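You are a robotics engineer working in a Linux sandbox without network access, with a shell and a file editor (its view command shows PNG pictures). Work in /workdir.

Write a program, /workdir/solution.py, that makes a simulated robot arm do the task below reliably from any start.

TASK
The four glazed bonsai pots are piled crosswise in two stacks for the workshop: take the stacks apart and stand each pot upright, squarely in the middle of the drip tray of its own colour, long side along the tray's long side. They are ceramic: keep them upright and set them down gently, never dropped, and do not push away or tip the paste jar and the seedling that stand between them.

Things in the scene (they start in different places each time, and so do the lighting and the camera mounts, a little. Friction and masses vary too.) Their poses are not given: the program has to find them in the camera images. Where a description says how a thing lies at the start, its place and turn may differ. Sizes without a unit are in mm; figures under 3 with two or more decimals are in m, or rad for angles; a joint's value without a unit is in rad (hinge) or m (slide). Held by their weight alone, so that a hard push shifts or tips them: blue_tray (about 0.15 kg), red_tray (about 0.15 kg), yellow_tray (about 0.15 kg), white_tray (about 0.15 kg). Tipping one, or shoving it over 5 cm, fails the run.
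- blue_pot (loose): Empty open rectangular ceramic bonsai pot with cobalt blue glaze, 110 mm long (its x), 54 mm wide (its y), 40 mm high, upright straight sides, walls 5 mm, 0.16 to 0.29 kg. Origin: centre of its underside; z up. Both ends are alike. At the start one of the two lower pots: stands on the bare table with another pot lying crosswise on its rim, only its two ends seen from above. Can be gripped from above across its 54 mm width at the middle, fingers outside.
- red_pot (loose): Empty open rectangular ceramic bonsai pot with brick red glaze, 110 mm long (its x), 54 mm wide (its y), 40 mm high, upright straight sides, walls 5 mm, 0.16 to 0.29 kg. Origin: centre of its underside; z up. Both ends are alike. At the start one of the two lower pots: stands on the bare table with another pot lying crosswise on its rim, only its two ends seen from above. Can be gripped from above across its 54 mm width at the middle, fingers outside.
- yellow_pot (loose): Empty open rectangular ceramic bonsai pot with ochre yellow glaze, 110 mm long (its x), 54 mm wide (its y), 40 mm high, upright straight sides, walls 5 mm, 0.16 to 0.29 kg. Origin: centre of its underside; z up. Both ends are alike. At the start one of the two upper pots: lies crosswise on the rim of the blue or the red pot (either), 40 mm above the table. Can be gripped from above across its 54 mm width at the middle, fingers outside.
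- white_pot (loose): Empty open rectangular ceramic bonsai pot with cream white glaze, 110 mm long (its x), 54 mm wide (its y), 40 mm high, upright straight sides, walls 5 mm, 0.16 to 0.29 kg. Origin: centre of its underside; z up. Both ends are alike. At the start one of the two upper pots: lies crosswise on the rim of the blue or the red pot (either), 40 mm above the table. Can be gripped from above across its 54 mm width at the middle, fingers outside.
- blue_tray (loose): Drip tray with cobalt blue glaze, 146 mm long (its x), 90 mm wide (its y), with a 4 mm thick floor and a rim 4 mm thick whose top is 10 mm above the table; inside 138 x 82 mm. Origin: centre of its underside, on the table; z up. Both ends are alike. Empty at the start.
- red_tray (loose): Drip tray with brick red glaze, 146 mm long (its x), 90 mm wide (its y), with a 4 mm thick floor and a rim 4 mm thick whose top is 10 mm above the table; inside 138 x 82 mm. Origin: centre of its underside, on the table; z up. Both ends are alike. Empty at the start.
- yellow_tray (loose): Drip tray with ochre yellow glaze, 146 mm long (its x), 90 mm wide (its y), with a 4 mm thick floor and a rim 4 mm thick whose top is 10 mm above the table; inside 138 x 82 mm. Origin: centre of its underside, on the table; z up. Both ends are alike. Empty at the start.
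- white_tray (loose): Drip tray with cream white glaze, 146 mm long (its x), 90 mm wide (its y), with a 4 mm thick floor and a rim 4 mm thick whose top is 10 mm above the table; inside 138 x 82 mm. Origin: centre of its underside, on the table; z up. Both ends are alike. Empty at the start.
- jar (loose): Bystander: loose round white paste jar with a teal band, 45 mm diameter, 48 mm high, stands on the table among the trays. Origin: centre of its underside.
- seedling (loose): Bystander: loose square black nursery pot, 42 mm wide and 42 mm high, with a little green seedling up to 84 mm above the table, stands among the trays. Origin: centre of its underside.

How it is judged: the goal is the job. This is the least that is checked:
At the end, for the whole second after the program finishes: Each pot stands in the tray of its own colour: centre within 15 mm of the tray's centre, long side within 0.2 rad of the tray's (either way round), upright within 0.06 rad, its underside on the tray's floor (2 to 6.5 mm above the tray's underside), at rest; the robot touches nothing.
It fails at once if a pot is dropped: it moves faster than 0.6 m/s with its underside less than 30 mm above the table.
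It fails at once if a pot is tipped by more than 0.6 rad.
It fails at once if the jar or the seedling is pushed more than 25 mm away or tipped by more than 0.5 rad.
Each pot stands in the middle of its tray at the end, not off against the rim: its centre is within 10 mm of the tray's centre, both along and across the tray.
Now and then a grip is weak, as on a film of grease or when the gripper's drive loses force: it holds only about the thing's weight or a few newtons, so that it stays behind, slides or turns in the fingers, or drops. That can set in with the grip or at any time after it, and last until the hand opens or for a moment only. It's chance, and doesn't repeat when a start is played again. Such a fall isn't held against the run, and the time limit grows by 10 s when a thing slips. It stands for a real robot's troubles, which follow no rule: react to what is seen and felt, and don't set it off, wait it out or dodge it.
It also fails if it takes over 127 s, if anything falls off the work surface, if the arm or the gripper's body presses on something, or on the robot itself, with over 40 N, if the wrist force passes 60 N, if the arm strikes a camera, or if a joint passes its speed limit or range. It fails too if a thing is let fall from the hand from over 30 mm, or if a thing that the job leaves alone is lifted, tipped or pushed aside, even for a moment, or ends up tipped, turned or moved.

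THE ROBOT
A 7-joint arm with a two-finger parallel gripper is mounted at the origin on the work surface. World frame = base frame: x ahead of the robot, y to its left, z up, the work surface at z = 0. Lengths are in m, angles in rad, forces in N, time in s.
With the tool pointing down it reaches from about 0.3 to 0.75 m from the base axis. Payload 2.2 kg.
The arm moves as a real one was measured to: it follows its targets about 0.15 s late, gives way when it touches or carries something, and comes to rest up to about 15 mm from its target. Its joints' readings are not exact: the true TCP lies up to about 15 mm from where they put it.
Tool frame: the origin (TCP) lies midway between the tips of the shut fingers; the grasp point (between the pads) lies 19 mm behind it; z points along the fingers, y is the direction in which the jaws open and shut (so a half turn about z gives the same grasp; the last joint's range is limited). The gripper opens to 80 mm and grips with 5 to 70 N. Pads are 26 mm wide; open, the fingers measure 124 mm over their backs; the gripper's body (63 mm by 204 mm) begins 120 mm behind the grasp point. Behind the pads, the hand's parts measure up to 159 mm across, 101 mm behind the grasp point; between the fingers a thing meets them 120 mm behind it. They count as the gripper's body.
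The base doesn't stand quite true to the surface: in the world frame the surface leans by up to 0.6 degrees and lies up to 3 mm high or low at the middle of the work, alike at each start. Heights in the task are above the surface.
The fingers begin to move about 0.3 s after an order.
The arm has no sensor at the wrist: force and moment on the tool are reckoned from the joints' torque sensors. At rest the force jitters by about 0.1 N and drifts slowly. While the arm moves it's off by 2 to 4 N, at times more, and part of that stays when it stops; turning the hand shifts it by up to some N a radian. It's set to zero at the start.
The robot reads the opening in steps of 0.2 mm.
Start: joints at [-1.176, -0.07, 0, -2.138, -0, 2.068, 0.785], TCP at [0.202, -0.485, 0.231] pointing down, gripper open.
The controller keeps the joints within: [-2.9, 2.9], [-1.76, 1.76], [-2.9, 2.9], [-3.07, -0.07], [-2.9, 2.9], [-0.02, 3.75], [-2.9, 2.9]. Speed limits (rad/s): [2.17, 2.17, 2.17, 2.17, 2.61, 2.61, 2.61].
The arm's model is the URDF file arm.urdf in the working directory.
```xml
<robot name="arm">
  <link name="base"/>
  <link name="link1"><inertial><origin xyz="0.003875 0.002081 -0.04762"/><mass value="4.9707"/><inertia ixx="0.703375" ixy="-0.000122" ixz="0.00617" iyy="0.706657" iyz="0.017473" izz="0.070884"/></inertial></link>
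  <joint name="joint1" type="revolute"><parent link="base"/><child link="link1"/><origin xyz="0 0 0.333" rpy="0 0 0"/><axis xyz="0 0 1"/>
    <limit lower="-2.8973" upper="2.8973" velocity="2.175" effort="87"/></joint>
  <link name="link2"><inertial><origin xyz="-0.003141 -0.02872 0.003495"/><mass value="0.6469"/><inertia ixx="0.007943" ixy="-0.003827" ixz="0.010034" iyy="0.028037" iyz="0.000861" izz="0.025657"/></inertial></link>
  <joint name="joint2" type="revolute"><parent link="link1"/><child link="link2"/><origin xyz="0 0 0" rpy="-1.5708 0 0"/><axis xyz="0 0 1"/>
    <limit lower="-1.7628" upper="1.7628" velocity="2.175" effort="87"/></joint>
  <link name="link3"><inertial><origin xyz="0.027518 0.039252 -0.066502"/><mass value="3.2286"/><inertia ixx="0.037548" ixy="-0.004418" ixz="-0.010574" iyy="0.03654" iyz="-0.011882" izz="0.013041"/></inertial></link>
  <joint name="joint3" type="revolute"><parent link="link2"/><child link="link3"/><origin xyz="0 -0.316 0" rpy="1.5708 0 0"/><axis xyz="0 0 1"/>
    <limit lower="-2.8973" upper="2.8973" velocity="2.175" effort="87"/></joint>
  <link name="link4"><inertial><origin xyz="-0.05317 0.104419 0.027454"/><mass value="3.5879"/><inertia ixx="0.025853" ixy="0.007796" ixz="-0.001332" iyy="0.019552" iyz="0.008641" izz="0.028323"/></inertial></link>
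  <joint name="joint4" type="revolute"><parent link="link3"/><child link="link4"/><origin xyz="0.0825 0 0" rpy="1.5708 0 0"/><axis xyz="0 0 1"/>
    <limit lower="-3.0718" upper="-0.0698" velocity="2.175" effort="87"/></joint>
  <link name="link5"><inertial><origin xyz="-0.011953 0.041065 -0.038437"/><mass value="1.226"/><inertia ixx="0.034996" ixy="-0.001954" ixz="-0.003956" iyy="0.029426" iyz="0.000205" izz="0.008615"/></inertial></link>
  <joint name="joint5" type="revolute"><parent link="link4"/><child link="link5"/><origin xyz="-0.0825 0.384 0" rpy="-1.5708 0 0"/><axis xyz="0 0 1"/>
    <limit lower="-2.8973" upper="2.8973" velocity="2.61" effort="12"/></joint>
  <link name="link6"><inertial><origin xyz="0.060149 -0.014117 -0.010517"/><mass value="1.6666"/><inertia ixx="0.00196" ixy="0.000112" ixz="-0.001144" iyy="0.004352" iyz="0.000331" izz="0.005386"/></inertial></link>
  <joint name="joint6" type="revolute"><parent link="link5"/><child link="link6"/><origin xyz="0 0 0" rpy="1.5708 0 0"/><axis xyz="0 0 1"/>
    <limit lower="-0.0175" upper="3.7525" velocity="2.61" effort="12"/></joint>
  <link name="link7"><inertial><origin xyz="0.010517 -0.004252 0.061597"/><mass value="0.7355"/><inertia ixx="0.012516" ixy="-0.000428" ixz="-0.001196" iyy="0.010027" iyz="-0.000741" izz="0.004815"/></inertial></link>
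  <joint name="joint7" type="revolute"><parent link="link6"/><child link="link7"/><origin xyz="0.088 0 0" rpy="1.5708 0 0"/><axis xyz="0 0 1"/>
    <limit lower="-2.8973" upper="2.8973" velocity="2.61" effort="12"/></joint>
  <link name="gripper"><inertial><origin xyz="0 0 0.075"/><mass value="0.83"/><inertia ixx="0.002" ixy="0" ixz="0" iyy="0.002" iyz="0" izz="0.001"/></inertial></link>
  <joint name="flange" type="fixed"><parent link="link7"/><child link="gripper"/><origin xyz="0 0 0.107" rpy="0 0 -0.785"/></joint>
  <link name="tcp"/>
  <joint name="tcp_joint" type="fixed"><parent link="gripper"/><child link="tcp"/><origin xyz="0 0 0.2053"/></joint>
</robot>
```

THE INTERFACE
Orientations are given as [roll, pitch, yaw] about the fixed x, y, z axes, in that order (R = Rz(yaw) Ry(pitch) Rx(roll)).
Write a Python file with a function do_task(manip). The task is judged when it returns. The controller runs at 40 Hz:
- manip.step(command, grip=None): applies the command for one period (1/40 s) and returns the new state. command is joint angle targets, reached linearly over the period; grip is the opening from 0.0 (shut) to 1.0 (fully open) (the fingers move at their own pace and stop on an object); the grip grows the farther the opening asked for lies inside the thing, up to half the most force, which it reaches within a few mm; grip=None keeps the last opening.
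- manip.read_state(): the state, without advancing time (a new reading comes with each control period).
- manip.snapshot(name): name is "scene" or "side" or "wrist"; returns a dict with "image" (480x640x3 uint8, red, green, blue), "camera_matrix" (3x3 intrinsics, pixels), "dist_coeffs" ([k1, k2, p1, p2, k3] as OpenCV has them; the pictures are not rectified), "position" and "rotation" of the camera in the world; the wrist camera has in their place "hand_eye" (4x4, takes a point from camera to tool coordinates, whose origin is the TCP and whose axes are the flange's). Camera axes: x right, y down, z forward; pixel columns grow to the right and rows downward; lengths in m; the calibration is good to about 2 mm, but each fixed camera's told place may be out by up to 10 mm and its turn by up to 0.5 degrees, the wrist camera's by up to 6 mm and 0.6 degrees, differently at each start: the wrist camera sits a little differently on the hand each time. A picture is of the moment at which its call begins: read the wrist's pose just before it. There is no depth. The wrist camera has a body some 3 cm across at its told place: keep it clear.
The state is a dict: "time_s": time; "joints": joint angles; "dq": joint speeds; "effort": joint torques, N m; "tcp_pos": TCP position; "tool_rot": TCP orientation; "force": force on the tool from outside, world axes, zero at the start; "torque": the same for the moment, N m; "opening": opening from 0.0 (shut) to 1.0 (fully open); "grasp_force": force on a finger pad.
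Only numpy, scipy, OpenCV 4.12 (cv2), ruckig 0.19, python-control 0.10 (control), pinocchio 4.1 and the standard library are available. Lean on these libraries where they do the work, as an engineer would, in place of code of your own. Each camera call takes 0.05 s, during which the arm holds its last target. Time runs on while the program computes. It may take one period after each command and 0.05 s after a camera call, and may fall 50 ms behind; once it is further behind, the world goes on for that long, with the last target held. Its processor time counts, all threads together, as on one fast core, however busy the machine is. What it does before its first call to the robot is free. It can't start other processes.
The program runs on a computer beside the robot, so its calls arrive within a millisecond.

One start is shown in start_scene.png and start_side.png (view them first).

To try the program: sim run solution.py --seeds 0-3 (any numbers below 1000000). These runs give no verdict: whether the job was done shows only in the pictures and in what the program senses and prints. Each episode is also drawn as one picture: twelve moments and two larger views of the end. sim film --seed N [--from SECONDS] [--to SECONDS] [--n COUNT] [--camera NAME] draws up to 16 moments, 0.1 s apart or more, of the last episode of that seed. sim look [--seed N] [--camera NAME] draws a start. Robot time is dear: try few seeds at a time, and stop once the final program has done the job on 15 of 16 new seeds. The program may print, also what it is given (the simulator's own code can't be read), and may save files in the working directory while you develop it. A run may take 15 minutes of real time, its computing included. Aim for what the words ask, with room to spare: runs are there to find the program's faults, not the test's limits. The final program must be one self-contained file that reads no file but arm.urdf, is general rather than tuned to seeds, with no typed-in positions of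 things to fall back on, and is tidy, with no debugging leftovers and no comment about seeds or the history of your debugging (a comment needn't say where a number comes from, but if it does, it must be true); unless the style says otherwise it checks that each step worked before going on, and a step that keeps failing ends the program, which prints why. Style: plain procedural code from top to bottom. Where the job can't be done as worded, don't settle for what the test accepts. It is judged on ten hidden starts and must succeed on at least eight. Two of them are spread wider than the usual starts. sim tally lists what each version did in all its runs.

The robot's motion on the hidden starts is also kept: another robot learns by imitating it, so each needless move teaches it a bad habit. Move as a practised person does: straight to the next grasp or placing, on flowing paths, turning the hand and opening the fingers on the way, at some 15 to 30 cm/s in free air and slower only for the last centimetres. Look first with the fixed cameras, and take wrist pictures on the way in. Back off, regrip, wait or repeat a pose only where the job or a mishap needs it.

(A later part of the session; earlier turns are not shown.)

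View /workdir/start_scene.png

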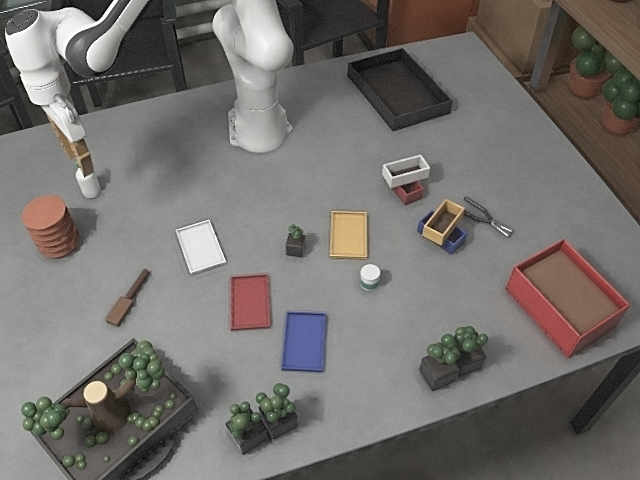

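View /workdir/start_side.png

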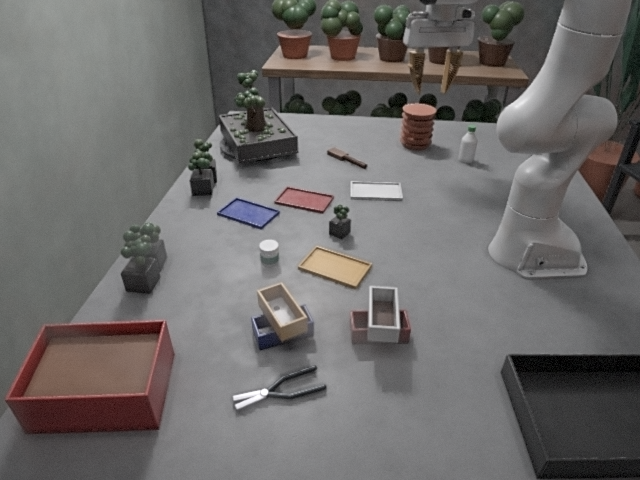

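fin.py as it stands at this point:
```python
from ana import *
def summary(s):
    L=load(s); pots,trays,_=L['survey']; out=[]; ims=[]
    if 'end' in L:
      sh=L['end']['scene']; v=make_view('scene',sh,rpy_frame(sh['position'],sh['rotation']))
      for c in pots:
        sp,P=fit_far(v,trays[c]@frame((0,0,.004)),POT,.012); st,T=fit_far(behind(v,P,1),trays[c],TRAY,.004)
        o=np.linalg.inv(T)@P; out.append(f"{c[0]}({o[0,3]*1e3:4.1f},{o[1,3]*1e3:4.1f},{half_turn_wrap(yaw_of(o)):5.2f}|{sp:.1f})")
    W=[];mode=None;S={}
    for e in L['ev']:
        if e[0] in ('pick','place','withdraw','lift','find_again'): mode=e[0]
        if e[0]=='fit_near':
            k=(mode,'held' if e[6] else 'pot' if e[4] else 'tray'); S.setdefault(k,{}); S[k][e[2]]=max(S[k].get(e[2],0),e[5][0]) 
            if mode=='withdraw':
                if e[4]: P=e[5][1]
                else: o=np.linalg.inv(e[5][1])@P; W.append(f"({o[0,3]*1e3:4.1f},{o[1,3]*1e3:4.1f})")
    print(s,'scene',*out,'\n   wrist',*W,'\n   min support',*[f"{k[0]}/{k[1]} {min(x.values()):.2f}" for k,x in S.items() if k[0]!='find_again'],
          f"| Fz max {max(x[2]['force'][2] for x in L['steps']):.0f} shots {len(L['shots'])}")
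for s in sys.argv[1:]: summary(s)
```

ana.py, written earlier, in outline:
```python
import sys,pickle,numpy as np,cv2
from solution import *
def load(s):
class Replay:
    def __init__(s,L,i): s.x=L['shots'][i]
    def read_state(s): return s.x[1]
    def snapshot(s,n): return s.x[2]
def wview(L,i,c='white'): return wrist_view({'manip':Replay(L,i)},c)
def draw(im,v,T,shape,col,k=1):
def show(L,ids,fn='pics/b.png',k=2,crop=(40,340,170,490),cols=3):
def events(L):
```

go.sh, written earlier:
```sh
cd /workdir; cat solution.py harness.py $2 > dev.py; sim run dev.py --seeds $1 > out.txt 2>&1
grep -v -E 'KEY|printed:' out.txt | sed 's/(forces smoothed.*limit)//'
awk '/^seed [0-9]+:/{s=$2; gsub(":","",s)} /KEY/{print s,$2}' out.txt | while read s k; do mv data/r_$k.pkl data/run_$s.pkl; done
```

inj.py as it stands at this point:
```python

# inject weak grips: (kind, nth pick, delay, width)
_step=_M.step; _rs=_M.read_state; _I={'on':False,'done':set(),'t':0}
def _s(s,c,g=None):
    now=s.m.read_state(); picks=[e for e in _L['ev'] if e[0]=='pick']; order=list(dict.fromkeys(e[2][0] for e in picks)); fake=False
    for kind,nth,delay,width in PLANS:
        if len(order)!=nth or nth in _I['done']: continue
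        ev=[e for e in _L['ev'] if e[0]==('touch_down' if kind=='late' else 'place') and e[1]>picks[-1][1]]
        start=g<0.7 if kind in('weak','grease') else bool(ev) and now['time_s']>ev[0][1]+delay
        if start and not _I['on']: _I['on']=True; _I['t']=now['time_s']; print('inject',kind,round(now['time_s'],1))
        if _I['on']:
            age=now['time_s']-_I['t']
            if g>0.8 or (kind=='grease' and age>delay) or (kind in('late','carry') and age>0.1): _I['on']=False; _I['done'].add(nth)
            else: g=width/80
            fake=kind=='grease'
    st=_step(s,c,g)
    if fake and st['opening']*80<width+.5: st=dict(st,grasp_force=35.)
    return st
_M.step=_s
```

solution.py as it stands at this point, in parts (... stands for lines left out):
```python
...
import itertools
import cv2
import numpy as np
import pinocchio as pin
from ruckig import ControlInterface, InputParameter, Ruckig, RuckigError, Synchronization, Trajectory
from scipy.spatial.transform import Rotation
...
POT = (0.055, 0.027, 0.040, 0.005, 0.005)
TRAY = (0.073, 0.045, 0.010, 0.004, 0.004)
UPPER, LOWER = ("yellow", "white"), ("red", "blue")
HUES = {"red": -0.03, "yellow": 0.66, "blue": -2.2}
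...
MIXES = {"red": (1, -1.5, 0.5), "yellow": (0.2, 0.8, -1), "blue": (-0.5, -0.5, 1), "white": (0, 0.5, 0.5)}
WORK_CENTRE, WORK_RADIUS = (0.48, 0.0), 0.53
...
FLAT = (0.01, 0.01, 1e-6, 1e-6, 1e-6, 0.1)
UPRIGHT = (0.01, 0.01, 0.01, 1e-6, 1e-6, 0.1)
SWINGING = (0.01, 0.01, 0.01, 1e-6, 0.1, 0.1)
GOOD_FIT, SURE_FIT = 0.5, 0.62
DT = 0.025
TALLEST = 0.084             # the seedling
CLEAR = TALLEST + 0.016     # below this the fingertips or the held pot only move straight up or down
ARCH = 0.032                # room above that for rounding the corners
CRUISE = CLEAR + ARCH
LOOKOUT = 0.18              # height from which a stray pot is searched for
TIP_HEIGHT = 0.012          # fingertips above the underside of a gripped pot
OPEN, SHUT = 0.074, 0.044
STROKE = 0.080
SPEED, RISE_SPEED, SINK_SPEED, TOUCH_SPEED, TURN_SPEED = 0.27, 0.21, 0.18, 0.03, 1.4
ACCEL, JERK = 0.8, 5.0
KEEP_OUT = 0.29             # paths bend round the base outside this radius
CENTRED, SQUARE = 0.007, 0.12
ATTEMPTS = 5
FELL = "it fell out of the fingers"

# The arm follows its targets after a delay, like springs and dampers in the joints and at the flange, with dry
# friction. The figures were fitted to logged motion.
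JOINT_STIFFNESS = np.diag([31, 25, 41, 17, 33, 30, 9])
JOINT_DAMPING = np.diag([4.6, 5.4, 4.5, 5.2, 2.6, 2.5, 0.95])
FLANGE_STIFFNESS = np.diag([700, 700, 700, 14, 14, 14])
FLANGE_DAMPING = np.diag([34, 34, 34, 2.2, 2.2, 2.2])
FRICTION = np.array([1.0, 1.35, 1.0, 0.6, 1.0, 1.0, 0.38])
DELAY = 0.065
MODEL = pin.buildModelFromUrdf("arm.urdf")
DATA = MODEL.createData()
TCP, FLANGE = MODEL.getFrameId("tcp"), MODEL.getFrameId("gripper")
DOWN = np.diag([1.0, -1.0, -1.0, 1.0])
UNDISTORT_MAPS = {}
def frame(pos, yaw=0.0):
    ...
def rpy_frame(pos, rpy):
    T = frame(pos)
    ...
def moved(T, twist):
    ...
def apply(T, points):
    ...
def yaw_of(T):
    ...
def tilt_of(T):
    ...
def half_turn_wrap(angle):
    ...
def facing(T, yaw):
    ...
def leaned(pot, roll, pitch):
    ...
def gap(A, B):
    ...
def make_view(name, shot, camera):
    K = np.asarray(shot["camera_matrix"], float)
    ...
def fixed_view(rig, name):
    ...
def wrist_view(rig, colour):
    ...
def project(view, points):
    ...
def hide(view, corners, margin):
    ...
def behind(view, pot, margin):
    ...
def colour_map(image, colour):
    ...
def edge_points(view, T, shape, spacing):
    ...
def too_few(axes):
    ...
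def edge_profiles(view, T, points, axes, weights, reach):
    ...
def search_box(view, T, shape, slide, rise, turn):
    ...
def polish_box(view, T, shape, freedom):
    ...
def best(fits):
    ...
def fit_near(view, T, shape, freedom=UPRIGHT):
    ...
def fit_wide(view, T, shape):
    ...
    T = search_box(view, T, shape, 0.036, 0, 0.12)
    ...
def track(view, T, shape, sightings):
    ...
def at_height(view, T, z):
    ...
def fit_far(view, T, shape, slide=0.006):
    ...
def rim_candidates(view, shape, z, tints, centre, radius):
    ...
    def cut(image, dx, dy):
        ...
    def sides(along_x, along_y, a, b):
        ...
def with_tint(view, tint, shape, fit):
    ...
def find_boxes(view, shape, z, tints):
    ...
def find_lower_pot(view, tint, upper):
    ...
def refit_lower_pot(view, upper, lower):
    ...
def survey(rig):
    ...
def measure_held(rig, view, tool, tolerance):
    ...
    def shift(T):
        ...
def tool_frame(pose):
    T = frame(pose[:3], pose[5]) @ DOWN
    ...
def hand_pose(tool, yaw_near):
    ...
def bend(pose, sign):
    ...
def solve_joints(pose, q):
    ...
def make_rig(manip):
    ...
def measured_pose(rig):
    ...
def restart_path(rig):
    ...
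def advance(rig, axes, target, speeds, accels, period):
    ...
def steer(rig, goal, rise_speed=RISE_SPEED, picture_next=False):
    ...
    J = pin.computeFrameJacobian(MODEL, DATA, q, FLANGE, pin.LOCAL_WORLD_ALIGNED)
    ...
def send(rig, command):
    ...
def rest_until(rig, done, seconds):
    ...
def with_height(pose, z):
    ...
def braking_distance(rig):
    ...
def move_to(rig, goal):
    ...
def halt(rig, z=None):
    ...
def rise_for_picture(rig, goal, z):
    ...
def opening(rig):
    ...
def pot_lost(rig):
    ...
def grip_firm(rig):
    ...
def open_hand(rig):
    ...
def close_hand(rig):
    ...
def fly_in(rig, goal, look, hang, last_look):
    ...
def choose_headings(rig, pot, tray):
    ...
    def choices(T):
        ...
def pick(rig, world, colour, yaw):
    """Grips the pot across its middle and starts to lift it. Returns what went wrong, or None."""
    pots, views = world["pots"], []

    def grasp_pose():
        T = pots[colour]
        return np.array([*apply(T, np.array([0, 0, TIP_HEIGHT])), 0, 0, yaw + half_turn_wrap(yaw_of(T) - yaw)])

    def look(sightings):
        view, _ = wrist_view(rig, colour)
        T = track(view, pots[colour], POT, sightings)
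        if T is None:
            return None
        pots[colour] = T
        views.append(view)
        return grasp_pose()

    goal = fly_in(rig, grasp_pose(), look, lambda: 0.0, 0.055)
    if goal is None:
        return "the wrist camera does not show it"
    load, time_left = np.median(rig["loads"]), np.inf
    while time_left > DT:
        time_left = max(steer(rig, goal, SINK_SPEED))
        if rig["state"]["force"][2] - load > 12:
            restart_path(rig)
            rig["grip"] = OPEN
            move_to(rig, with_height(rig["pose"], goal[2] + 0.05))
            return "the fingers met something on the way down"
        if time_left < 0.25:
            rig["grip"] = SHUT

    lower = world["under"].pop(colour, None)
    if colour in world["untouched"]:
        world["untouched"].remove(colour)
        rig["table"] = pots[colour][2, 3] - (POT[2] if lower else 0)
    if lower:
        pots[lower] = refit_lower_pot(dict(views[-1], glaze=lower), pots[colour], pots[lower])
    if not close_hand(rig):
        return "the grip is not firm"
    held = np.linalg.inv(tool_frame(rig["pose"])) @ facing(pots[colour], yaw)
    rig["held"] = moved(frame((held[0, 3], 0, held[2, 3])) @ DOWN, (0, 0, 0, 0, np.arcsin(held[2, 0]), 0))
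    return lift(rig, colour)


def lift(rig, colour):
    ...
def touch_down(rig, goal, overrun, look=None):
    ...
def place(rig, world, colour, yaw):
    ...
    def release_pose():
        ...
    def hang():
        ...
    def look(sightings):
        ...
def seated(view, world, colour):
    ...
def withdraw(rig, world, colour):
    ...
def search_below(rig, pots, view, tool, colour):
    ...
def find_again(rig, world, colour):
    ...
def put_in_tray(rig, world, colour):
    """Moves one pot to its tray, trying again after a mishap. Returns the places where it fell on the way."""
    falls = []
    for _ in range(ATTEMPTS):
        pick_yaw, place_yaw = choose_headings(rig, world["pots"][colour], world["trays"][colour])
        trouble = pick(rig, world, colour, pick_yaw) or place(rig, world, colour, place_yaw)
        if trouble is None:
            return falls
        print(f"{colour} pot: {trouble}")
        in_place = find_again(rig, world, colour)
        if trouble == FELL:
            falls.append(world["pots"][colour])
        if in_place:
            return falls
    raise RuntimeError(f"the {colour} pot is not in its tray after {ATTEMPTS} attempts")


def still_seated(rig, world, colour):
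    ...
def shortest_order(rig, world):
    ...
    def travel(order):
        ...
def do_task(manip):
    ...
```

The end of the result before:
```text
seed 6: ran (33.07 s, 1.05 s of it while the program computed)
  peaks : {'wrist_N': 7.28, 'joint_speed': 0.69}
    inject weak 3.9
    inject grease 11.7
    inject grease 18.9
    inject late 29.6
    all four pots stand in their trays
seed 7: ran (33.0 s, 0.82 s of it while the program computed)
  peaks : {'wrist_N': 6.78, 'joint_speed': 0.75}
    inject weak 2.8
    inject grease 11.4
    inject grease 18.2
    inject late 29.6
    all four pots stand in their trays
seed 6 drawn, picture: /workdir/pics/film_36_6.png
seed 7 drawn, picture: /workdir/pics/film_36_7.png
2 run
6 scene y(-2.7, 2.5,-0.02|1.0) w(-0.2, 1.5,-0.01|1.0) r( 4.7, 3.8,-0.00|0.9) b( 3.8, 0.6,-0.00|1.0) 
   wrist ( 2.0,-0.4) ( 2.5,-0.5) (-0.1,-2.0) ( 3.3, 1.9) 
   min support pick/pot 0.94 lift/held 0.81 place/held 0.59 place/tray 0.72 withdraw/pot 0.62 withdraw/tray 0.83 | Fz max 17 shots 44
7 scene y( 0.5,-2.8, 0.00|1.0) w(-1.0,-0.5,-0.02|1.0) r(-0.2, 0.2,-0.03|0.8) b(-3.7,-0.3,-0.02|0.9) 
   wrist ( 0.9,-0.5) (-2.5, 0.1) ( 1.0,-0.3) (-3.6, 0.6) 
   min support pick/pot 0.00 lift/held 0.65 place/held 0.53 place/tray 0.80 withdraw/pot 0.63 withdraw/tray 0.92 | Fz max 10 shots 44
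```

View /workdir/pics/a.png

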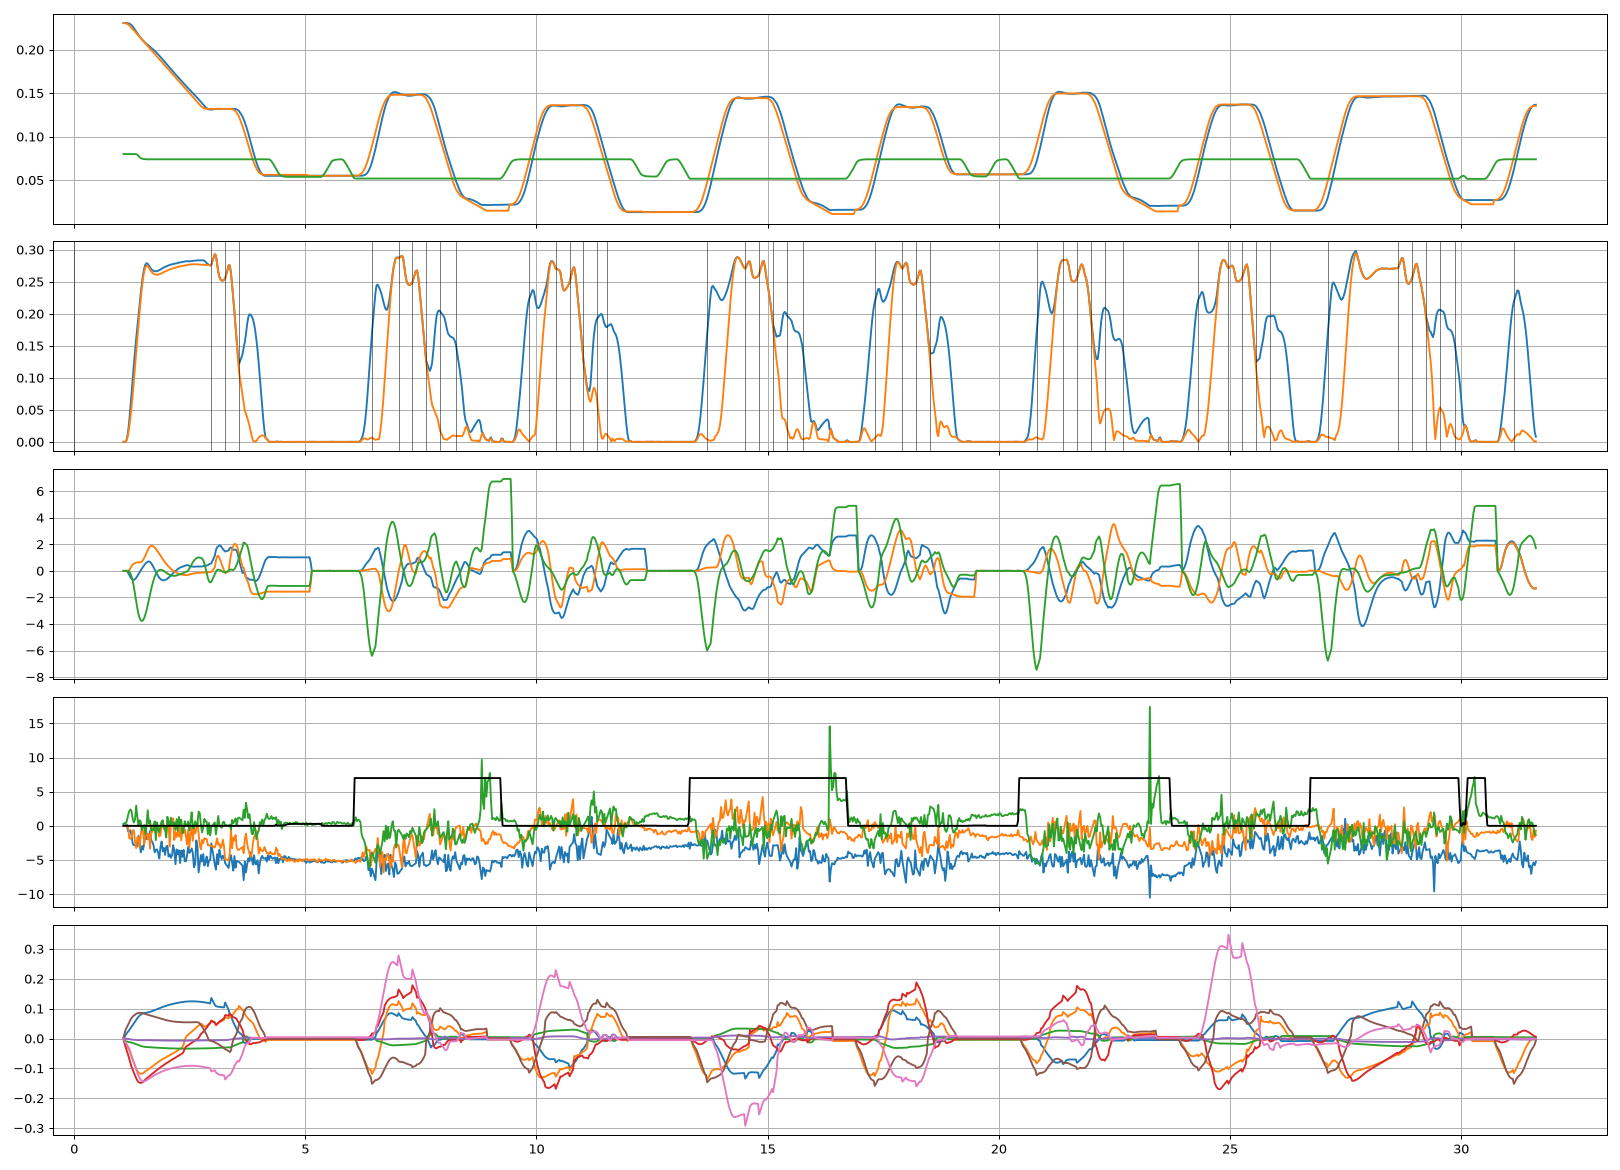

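```bash
cd /workdir; cat >> inj.py <<'E'
def _r(s):
    st=_rs(s)
    return dict(st,grasp_force=35.) if _I.get('fake') and st['opening']*80<55 else st
_M.read_state=_r
E
sed -i "s/    st=_step(s,c,g)/    st=_step(s,c,g); _I['fake']=fake/" inj.py
(cat inj.py; echo "PLANS=[('grease',1,1.3,54.3),('grease',2,0.62,54.3),('grease',3,0.72,54.3),('carry',4,0.75,56)]") > extra.py; bash go.sh 8,20 extra.py; python fin.py 8 20;  python -c "
from ana import *; plot(load(8),0,60)"
```

View /workdir/pics/a.png

```text
seed 8: ran (31.88 s, 1.36 s of it while the program computed)
  peaks : {'wrist_N': 7.6, 'joint_speed': 0.79}
    inject grease 3.6
    inject grease 11.2
    inject grease 19.6
    inject carry 28.3
    red pot: it fell out of the fingers
    stopped: no camera shows the red pot standing upright
seed 20: ran (52.29 s, 3.72 s of it while the program computed)
  peaks : {'wrist_N': 9.1, 'joint_speed': 0.7}
    inject grease 3.4
    inject grease 10.9
    inject grease 19.0
    inject carry 27.4
    red pot: it fell out of the fingers
    red pot: the wrist camera does not show it
    red pot: the wrist camera does not show it
    red pot: the wrist camera does not show it
    red pot: the wrist camera does not show it
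    stopped: the red pot is not in its tray after 5 attempts
seed 8 drawn, picture: /workdir/pics/film_38_8.png
seed 20 drawn, picture: /workdir/pics/film_38_20.png
2 run
8 scene y(-3.6,-2.8, 0.02|1.0) w( 2.2, 1.8, 0.01|1.0) r(-10.0, 0.7, 0.03|0.5) b( 1.9, 1.8,-0.04|0.9) 
   wrist (-0.1, 0.6) ( 1.5,-2.2) (-2.8, 0.1) 
   min support pick/pot 0.33 lift/held 0.84 place/held 0.41 place/tray 0.58 withdraw/pot 0.77 withdraw/tray 0.84 | Fz max 13 shots 43
20 scene y(-1.0, 1.8, 0.07|1.0) w( 0.1,-0.9,-0.01|1.0) r( 8.1,12.0,-0.02|0.5) b( 1.3,-1.1,-0.01|0.9) 
   wrist ( 1.5,-1.2) (-1.4,-0.7) (-1.8, 0.5) 
   min support pick/pot 0.26 lift/held 0.79 place/held 0.59 place/tray 0.00 withdraw/pot 0.68 withdraw/tray 0.85 | Fz max 15 shots 112
```

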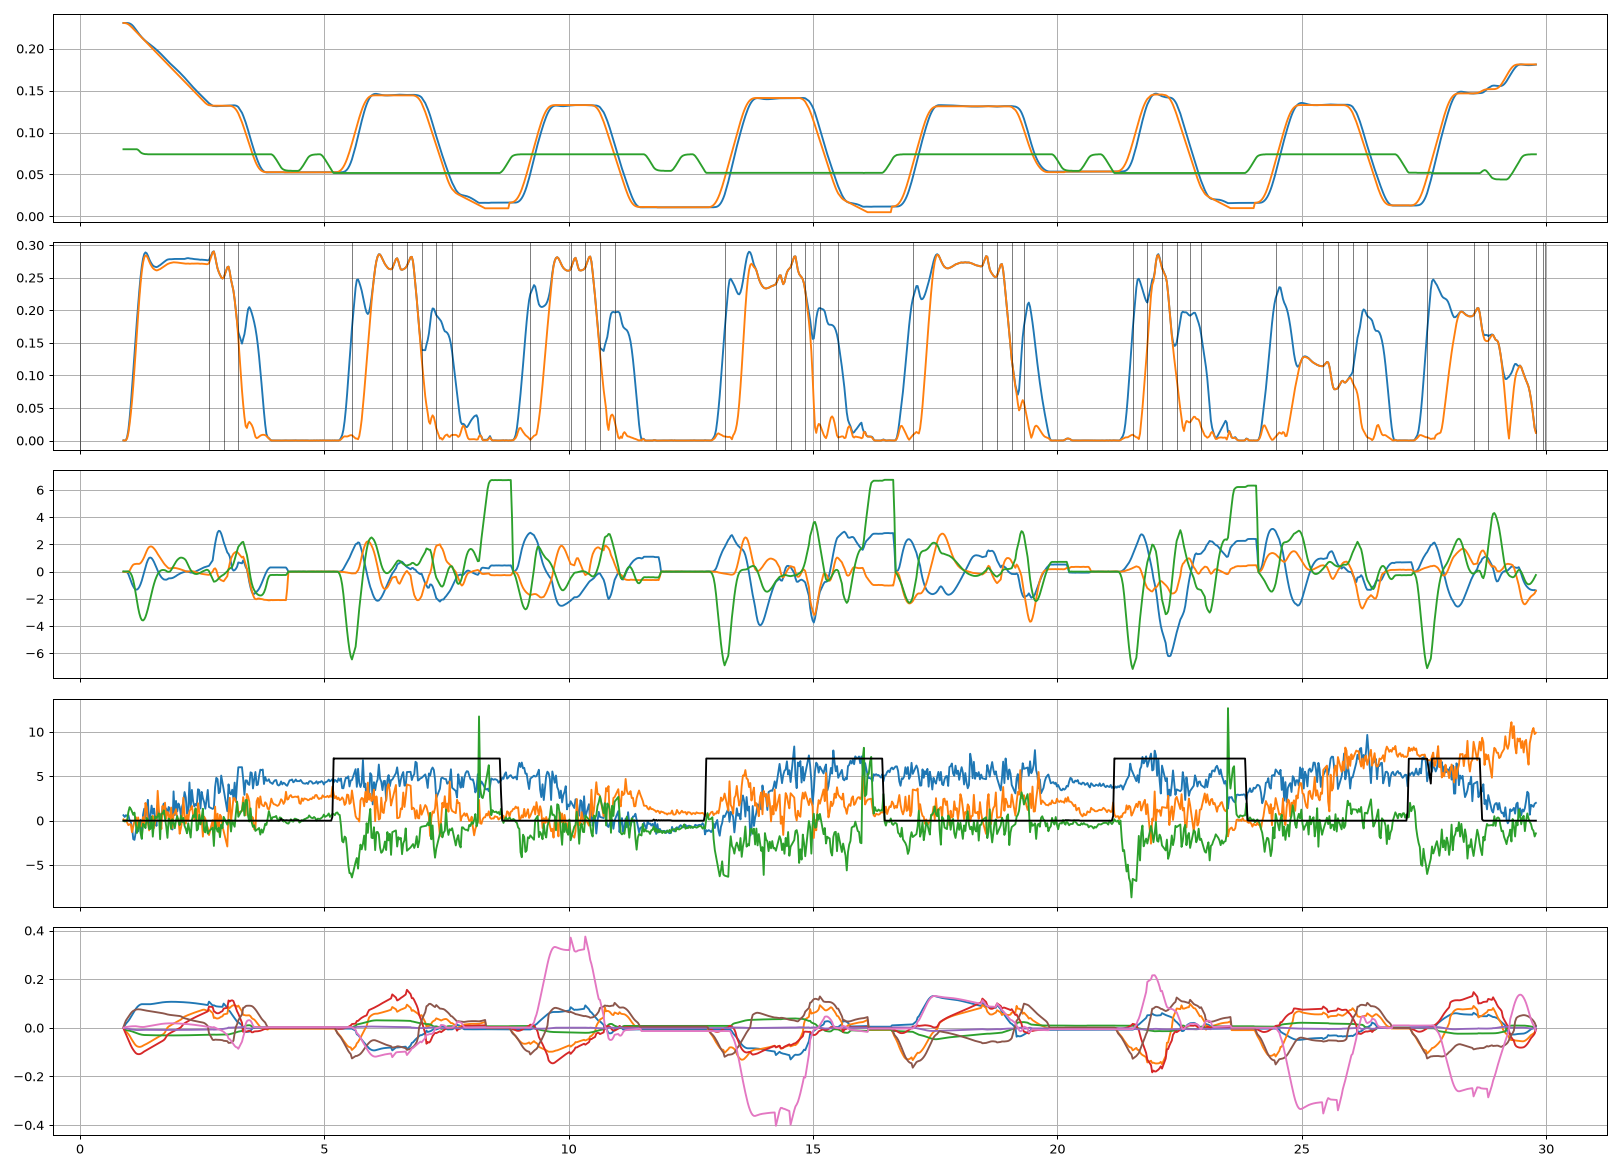

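```bash
cd /workdir; tail -22 extra.py; python - <<'E'
from ana import *
rows=[]
for s in (8,20):
    L=load(s); t=[e[1] for e in L['ev'] if e[0]=='find_again'][0]
    ids=[i for i,x in enumerate(L['shots']) if x[0]=='wrist' and x[1]['time_s']>=t-.01]
    rows.append(np.hstack([L['shots'][ids[0]][2]['image'],L['end']['scene']['image'],L['end']['side']['image']])[:,:,::-1])
    for e in L['ev']:
        if e[0]=='fit_near' and e[2]==ids[0]: print(s,round(e[5][0],2),e[5][1][:3,3]*1e3,round(yaw_of(e[5][1]),2),round(tilt_of(e[5][1]),2))
cv2.imwrite('pics/b.png',np.vstack(rows))
E
```

View /workdir/pics/b.png

```text
_step=_M.step; _rs=_M.read_state; _I={'on':False,'done':set(),'t':0}
def _s(s,c,g=None):
    now=s.m.read_state(); picks=[e for e in _L['ev'] if e[0]=='pick']; order=list(dict.fromkeys(e[2][0] for e in picks)); fake=False
    for kind,nth,delay,width in PLANS:
        if len(order)!=nth or nth in _I['done']: continue
        ev=[e for e in _L['ev'] if e[0]==('touch_down' if kind=='late' else 'place') and e[1]>picks[-1][1]]
        start=g<0.7 if kind in('weak','grease') else bool(ev) and now['time_s']>ev[0][1]+delay
        if start and not _I['on']: _I['on']=True; _I['t']=now['time_s']; print('inject',kind,round(now['time_s'],1))
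        if _I['on']:
            age=now['time_s']-_I['t']
            if g>0.8 or (kind=='grease' and age>delay) or (kind in('late','carry') and age>0.1): _I['on']=False; _I['done'].add(nth)
            else: g=width/80
            fake=kind=='grease'
    st=_step(s,c,g); _I['fake']=fake
    if fake and st['opening']*80<width+.5: st=dict(st,grasp_force=35.)
    return st
_M.step=_s
def _r(s):
    st=_rs(s)
    return dict(st,grasp_force=35.) if _I.get('fake') and st['opening']*80<55 else st
_M.read_state=_r
PLANS=[('grease',1,1.3,54.3),('grease',2,0.62,54.3),('grease',3,0.72,54.3),('carry',4,0.75,56)]
8 0.13 [578.3 284.3   0.4] 2.73 0.0
8 0.06 [590.5 184.8  -3. ] 2.5 0.0
8 0.07 [582.  191.9   9.5] 2.49 0.0
8 0.31 [598.1 217.5  19.3] 2.49 0.0
8 0.16 [472.7 167.   44.4] 1.39 0.0
8 0.2 [467.9 100.2  25.7] 1.48 0.0
8 0.21 [469.5 153.5  55.4] 1.39 0.0
8 0.31 [595.3 215.1  24.4] 2.5 0.09
8 0.37 [600.  220.1  19.2] 2.49 0.09
8 0.32 [593.  212.7  27.5] 2.5 0.18
8 0.37 [602.7 223.4  17.9] 2.5 0.18
8 0.28 [597.5 217.5  23.6] 2.49 0.1
8 0.27 [595.6 218.8  25.3] 2.5 0.1
8 0.27 [602.4 214.   23.9] 2.47 0.35
8 0.22 [591.3 222.2  26.1] 2.52 0.35
20 0.04 [561.9 -76.2  -5.4] -0.16 0.0
20 0.3 [ 562.2 -143.7    3.6] 2.74 0.0
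20 0.31 [ 562.3 -144.     3.1] 2.74 0.0
20 0.3 [ 562.3 -144.     3. ] 2.74 0.0
20 0.13 [514.9 -79.   54.6] 1.36 0.0
20 0.09 [551.1 -20.4  39.4] 2.53 0.0
20 0.07 [500.5 -96.9  52.6] 1.24 0.0
20 0.31 [ 559.9 -149.1   -4.3] 2.74 0.09
20 0.34 [ 564.9 -137.2   15.4] 2.74 0.09
20 0.34 [ 556.9 -156.1  -15.6] 2.74 0.18
20 0.32 [ 566.3 -134.6   17.3] 2.74 0.18
20 0.25 [ 561.8 -142.1    7.2] 2.78 0.1
20 0.31 [ 560.3 -139.4   12.3] 2.71 0.1
20 0.17 [ 577.3 -150.     7.8] 2.86 0.35
20 0.28 [ 555.1 -135.5   19.5] 2.63 0.35
```

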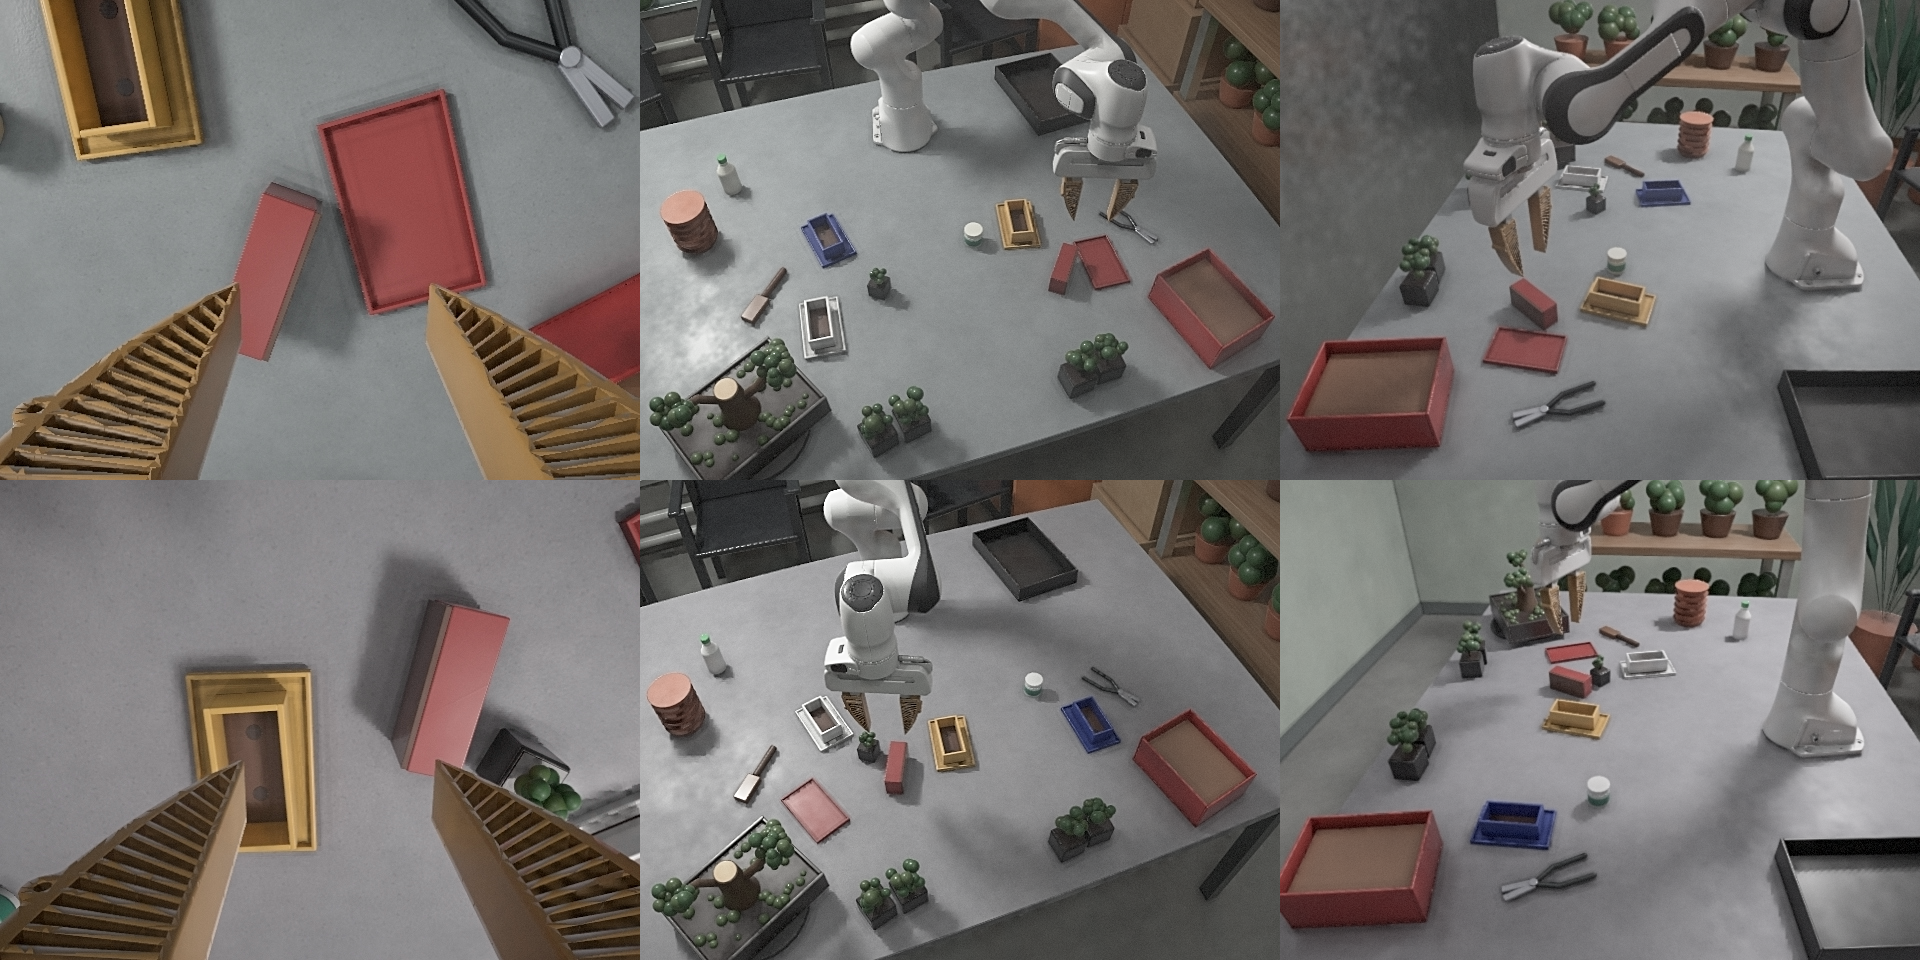

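```bash
cd /workdir; python - <<'E'
from ana import *
L=load(8)
print([(e[0],round(e[1],2)) for e in L['ev'] if not e[0].startswith('fit')][:8])
for c,g,st,p in L['steps']:
    if 3.5<st['time_s']<4.5: print(f"{st['time_s']:.3f} g={g*80:.1f} o={st['opening']*80:.2f} f={st['grasp_force']:.1f}",end=' | ')
E
grep -n "_r\b\|_rs\b" dev.py
```

```text
[('make_rig', 0), ('survey', 0), ('pick', 0), ('open_hand', 4.17), ('lift', 5.19), ('place', 5.57), ('touch_down', 7.37), ('open_hand', 8.29)]
3.517 g=74.0 o=74.03 f=0.0 | 3.542 g=74.0 o=74.03 f=0.0 | 3.567 g=74.0 o=74.03 f=0.0 | 3.592 g=74.0 o=74.03 f=0.0 | 3.617 g=74.0 o=74.03 f=0.0 | 3.642 g=54.3 o=74.03 f=0.0 | 3.667 g=54.3 o=74.03 f=0.0 | 3.692 g=54.3 o=74.03 f=0.0 | 3.717 g=54.3 o=74.03 f=0.0 | 3.742 g=54.3 o=74.03 f=0.0 | 3.767 g=54.3 o=74.03 f=0.0 | 3.792 g=54.3 o=74.03 f=0.0 | 3.817 g=54.3 o=74.03 f=0.0 | 3.842 g=54.3 o=74.03 f=0.0 | 3.867 g=54.3 o=74.03 f=0.0 | 3.892 g=54.3 o=74.03 f=0.0 | 3.917 g=54.3 o=74.03 f=0.0 | 3.942 g=54.3 o=73.25 f=0.0 | 3.967 g=54.3 o=71.90 f=0.0 | 3.992 g=54.3 o=69.96 f=0.0 | 4.017 g=54.3 o=67.83 f=0.0 | 4.042 g=54.3 o=65.50 f=0.0 | 4.067 g=54.3 o=63.18 f=0.0 | 4.092 g=54.3 o=60.85 f=0.0 | 4.117 g=54.3 o=58.33 f=1.0 | 4.142 g=54.3 o=56.78 f=0.0 | 4.167 g=54.3 o=55.81 f=0.4 | 4.192 g=74.0 o=55.23 f=0.0 | 4.217 g=74.0 o=54.84 f=0.3 | 4.242 g=74.0 o=54.65 f=0.2 | 4.267 g=74.0 o=54.45 f=0.2 | 4.292 g=74.0 o=54.45 f=0.2 | 4.317 g=74.0 o=54.45 f=0.2 | 4.342 g=74.0 o=54.26 f=0.2 | 4.367 g=74.0 o=54.26 f=0.2 | 4.392 g=74.0 o=54.26 f=0.2 | 4.417 g=74.0 o=54.26 f=0.2 | 4.442 g=74.0 o=54.26 f=0.2 | 4.467 g=74.0 o=54.26 f=0.2 | 4.492 g=74.0 o=55.04 f=0.0 | 950:_step=_M.step; _rs=_M.read_state; _I={'on':False,'done':set(),'t':0}
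967:def _r(s):
968:    st=_rs(s)
970:_M.read_state=_r
```

```bash
cd /workdir; python - <<'E'
s=open('solution.py').read()
def R(a,b,n=1):
    global s
    assert s.count(a)==n,(s.count(a),a)
    s=s.replace(a,b)
R('''FELL = "it fell out of the fingers"
''','''FELL, UNSEEN = "it fell out of the fingers", "the wrist camera does not show it standing upright"
''')
R('return "the wrist camera does not show it"','return UNSEEN')
R('''    falls = []
''','''    falls, troubles = [], []
''')
R('''        print(f"{colour} pot: {trouble}")
''','''        print(f"{colour} pot: {trouble}")
        troubles.append(trouble)
        if troubles.count(UNSEEN) == 2:
            break
''')
R('is not in its tray after {ATTEMPTS} attempts")','is not in its tray after {len(troubles)} attempts: {troubles[-1]}")')
open('solution.py','w').write(s)
E
sed -i 's/<width+.5/<55/' inj.py
(cat inj.py; echo "PLANS=[('grease',1,1.5,54.3),('grease',2,0.62,54.3),('grease',3,0.75,54.3),('grease',4,0.85,54.3)]") > extra.py; bash go.sh 8 extra.py; python fin.py 8;  python -c "
from ana import *; plot(load(8),0,60)"; python ana.py 8 | grep -v wide | grep -A3 -E '^(lift|find)' | cut -c1-80
```

View /workdir/pics/a.png

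```text
seed 8: ran (44.48 s, 1.02 s of it while the program computed)
  peaks : {'wrist_N': 7.46, 'joint_speed': 0.79}
    inject grease 3.7
    white pot: it slipped in the fingers while being lifted
    inject grease 13.9
    blue pot: it slipped in the fingers while being lifted
    inject grease 25.4
    yellow pot: it slipped in the fingers while being lifted
    inject grease 34.7
    red pot: it slipped in the fingers while being lifted
    all four pots stand in their trays
seed 8 drawn, picture: /workdir/pics/film_39_8.png
1 run
8 scene y(-3.6,-2.7, 0.02|1.0) w( 1.9, 1.3, 0.02|1.0) r( 0.8,-2.7, 0.01|0.8) b( 2.4, 2.3, 0.02|0.9) 
   wrist (-0.4, 0.2) ( 1.8,-1.9) (-2.7,-0.1) (-4.1, 0.1) 
   min support pick/pot 0.34 lift/held 0.43 place/held 0.71 place/tray 0.57 withdraw/pot 0.59 withdraw/tray 0.87 | Fz max 13 shots 61
lift 4.31 ['white']
   4.68 #4 held 0.60 [-0.3 -0.7 24.5] [-0.   2.2]
   4.68 #4 held 0.43 [18.4 -0.6 25. ] [ -0.5 -21.4]
   4.68 #4 held 0.59 [-3.2 -0.7 27.3] [ 0.  -6.5]
--
find_again 6.18 ['white']
   6.18 #6 pot  0.96 [564.9 -51.4  40.9] -0.193 tcp [570.8 -51.3 124.9]
pick 6.18 ['white']
   6.48 #7 pot  0.95 [564.6 -51.3  40.6] -0.193 tcp [568.5 -51.1 123.1]
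--
lift 7.86 ['white']
   8.23 #9 held 0.90 [-1.1 -1.4 10.1] [ 0.  -0.3]
place 8.23 ['white']
   9.06 #10 held 0.71 [-0.8 -1.3  9.7] [-0.  -0.4]
--
lift 14.48 ['blue']
   15.46 #21 held 0.98 [-3.7 -1.4 23.2] [-0.   0.3]
   15.46 #21 held 0.42 [21.1  0.2  5.2] [ -1.1 -20.6]
   15.46 #21 held 0.70 [-2.1 -1.2 20.7] [-0.1 -7.2]
--
find_again 16.83 ['blue']
   16.83 #22 pot  0.98 [574.  -43.1   0.2] -1.449 tcp [573.6 -46.9  24.5]
pick 16.83 ['blue']
   17.13 #23 pot  0.97 [574.2 -43.2   0.7] -1.449 tcp [576.9 -44.7  29. ]
--
lift 18.68 ['blue']
   19.06 #26 held 0.92 [-2.4 -1.5 10.2] [0.  0.3]
place 19.06 ['blue']
   20.11 #27 held 1.03 [-2.6 -1.5 10.4] [0.  0.4]
--
lift 26.03 ['yellow']
open_hand 27.01 []
find_again 27.56 ['yellow']
   27.56 #37 pot  1.00 [551.8 118.4  41. ] 0.158 tcp [550.1 119.5 139.7]
pick 27.56 ['yellow']
   27.86 #38 pot  0.98 [551.8 118.6  41. ] 0.158 tcp [550.  118.7 136.4]
--
lift 29.26 ['yellow']
   29.63 #40 held 0.86 [-0.9 -1.5 10.1] [ 0.  -0.4]
place 29.63 ['yellow']
   29.93 #41 held 0.88 [-0.9 -1.4 10.1] [ 0.  -0.3]
--
lift 35.31 ['red']
open_hand 36.28 []
find_again 36.83 ['red']
   36.83 #51 pot  0.91 [551.3 120.5   2.3] 1.542 tcp [547.9 120.3  99.1]
pick 36.83 ['red']
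   37.13 #52 pot  0.93 [551.4 120.3   2.3] 1.542 tcp [550.4 120.8 101.2]
--
lift 38.36 ['red']
   38.73 #54 held 0.84 [ 0.5 -2.1 12. ] [-0.   1.4]
place 38.73 ['red']
   39.68 #55 held 0.85 [ 0.7 -2.  12. ] [-0.   1.3]
```

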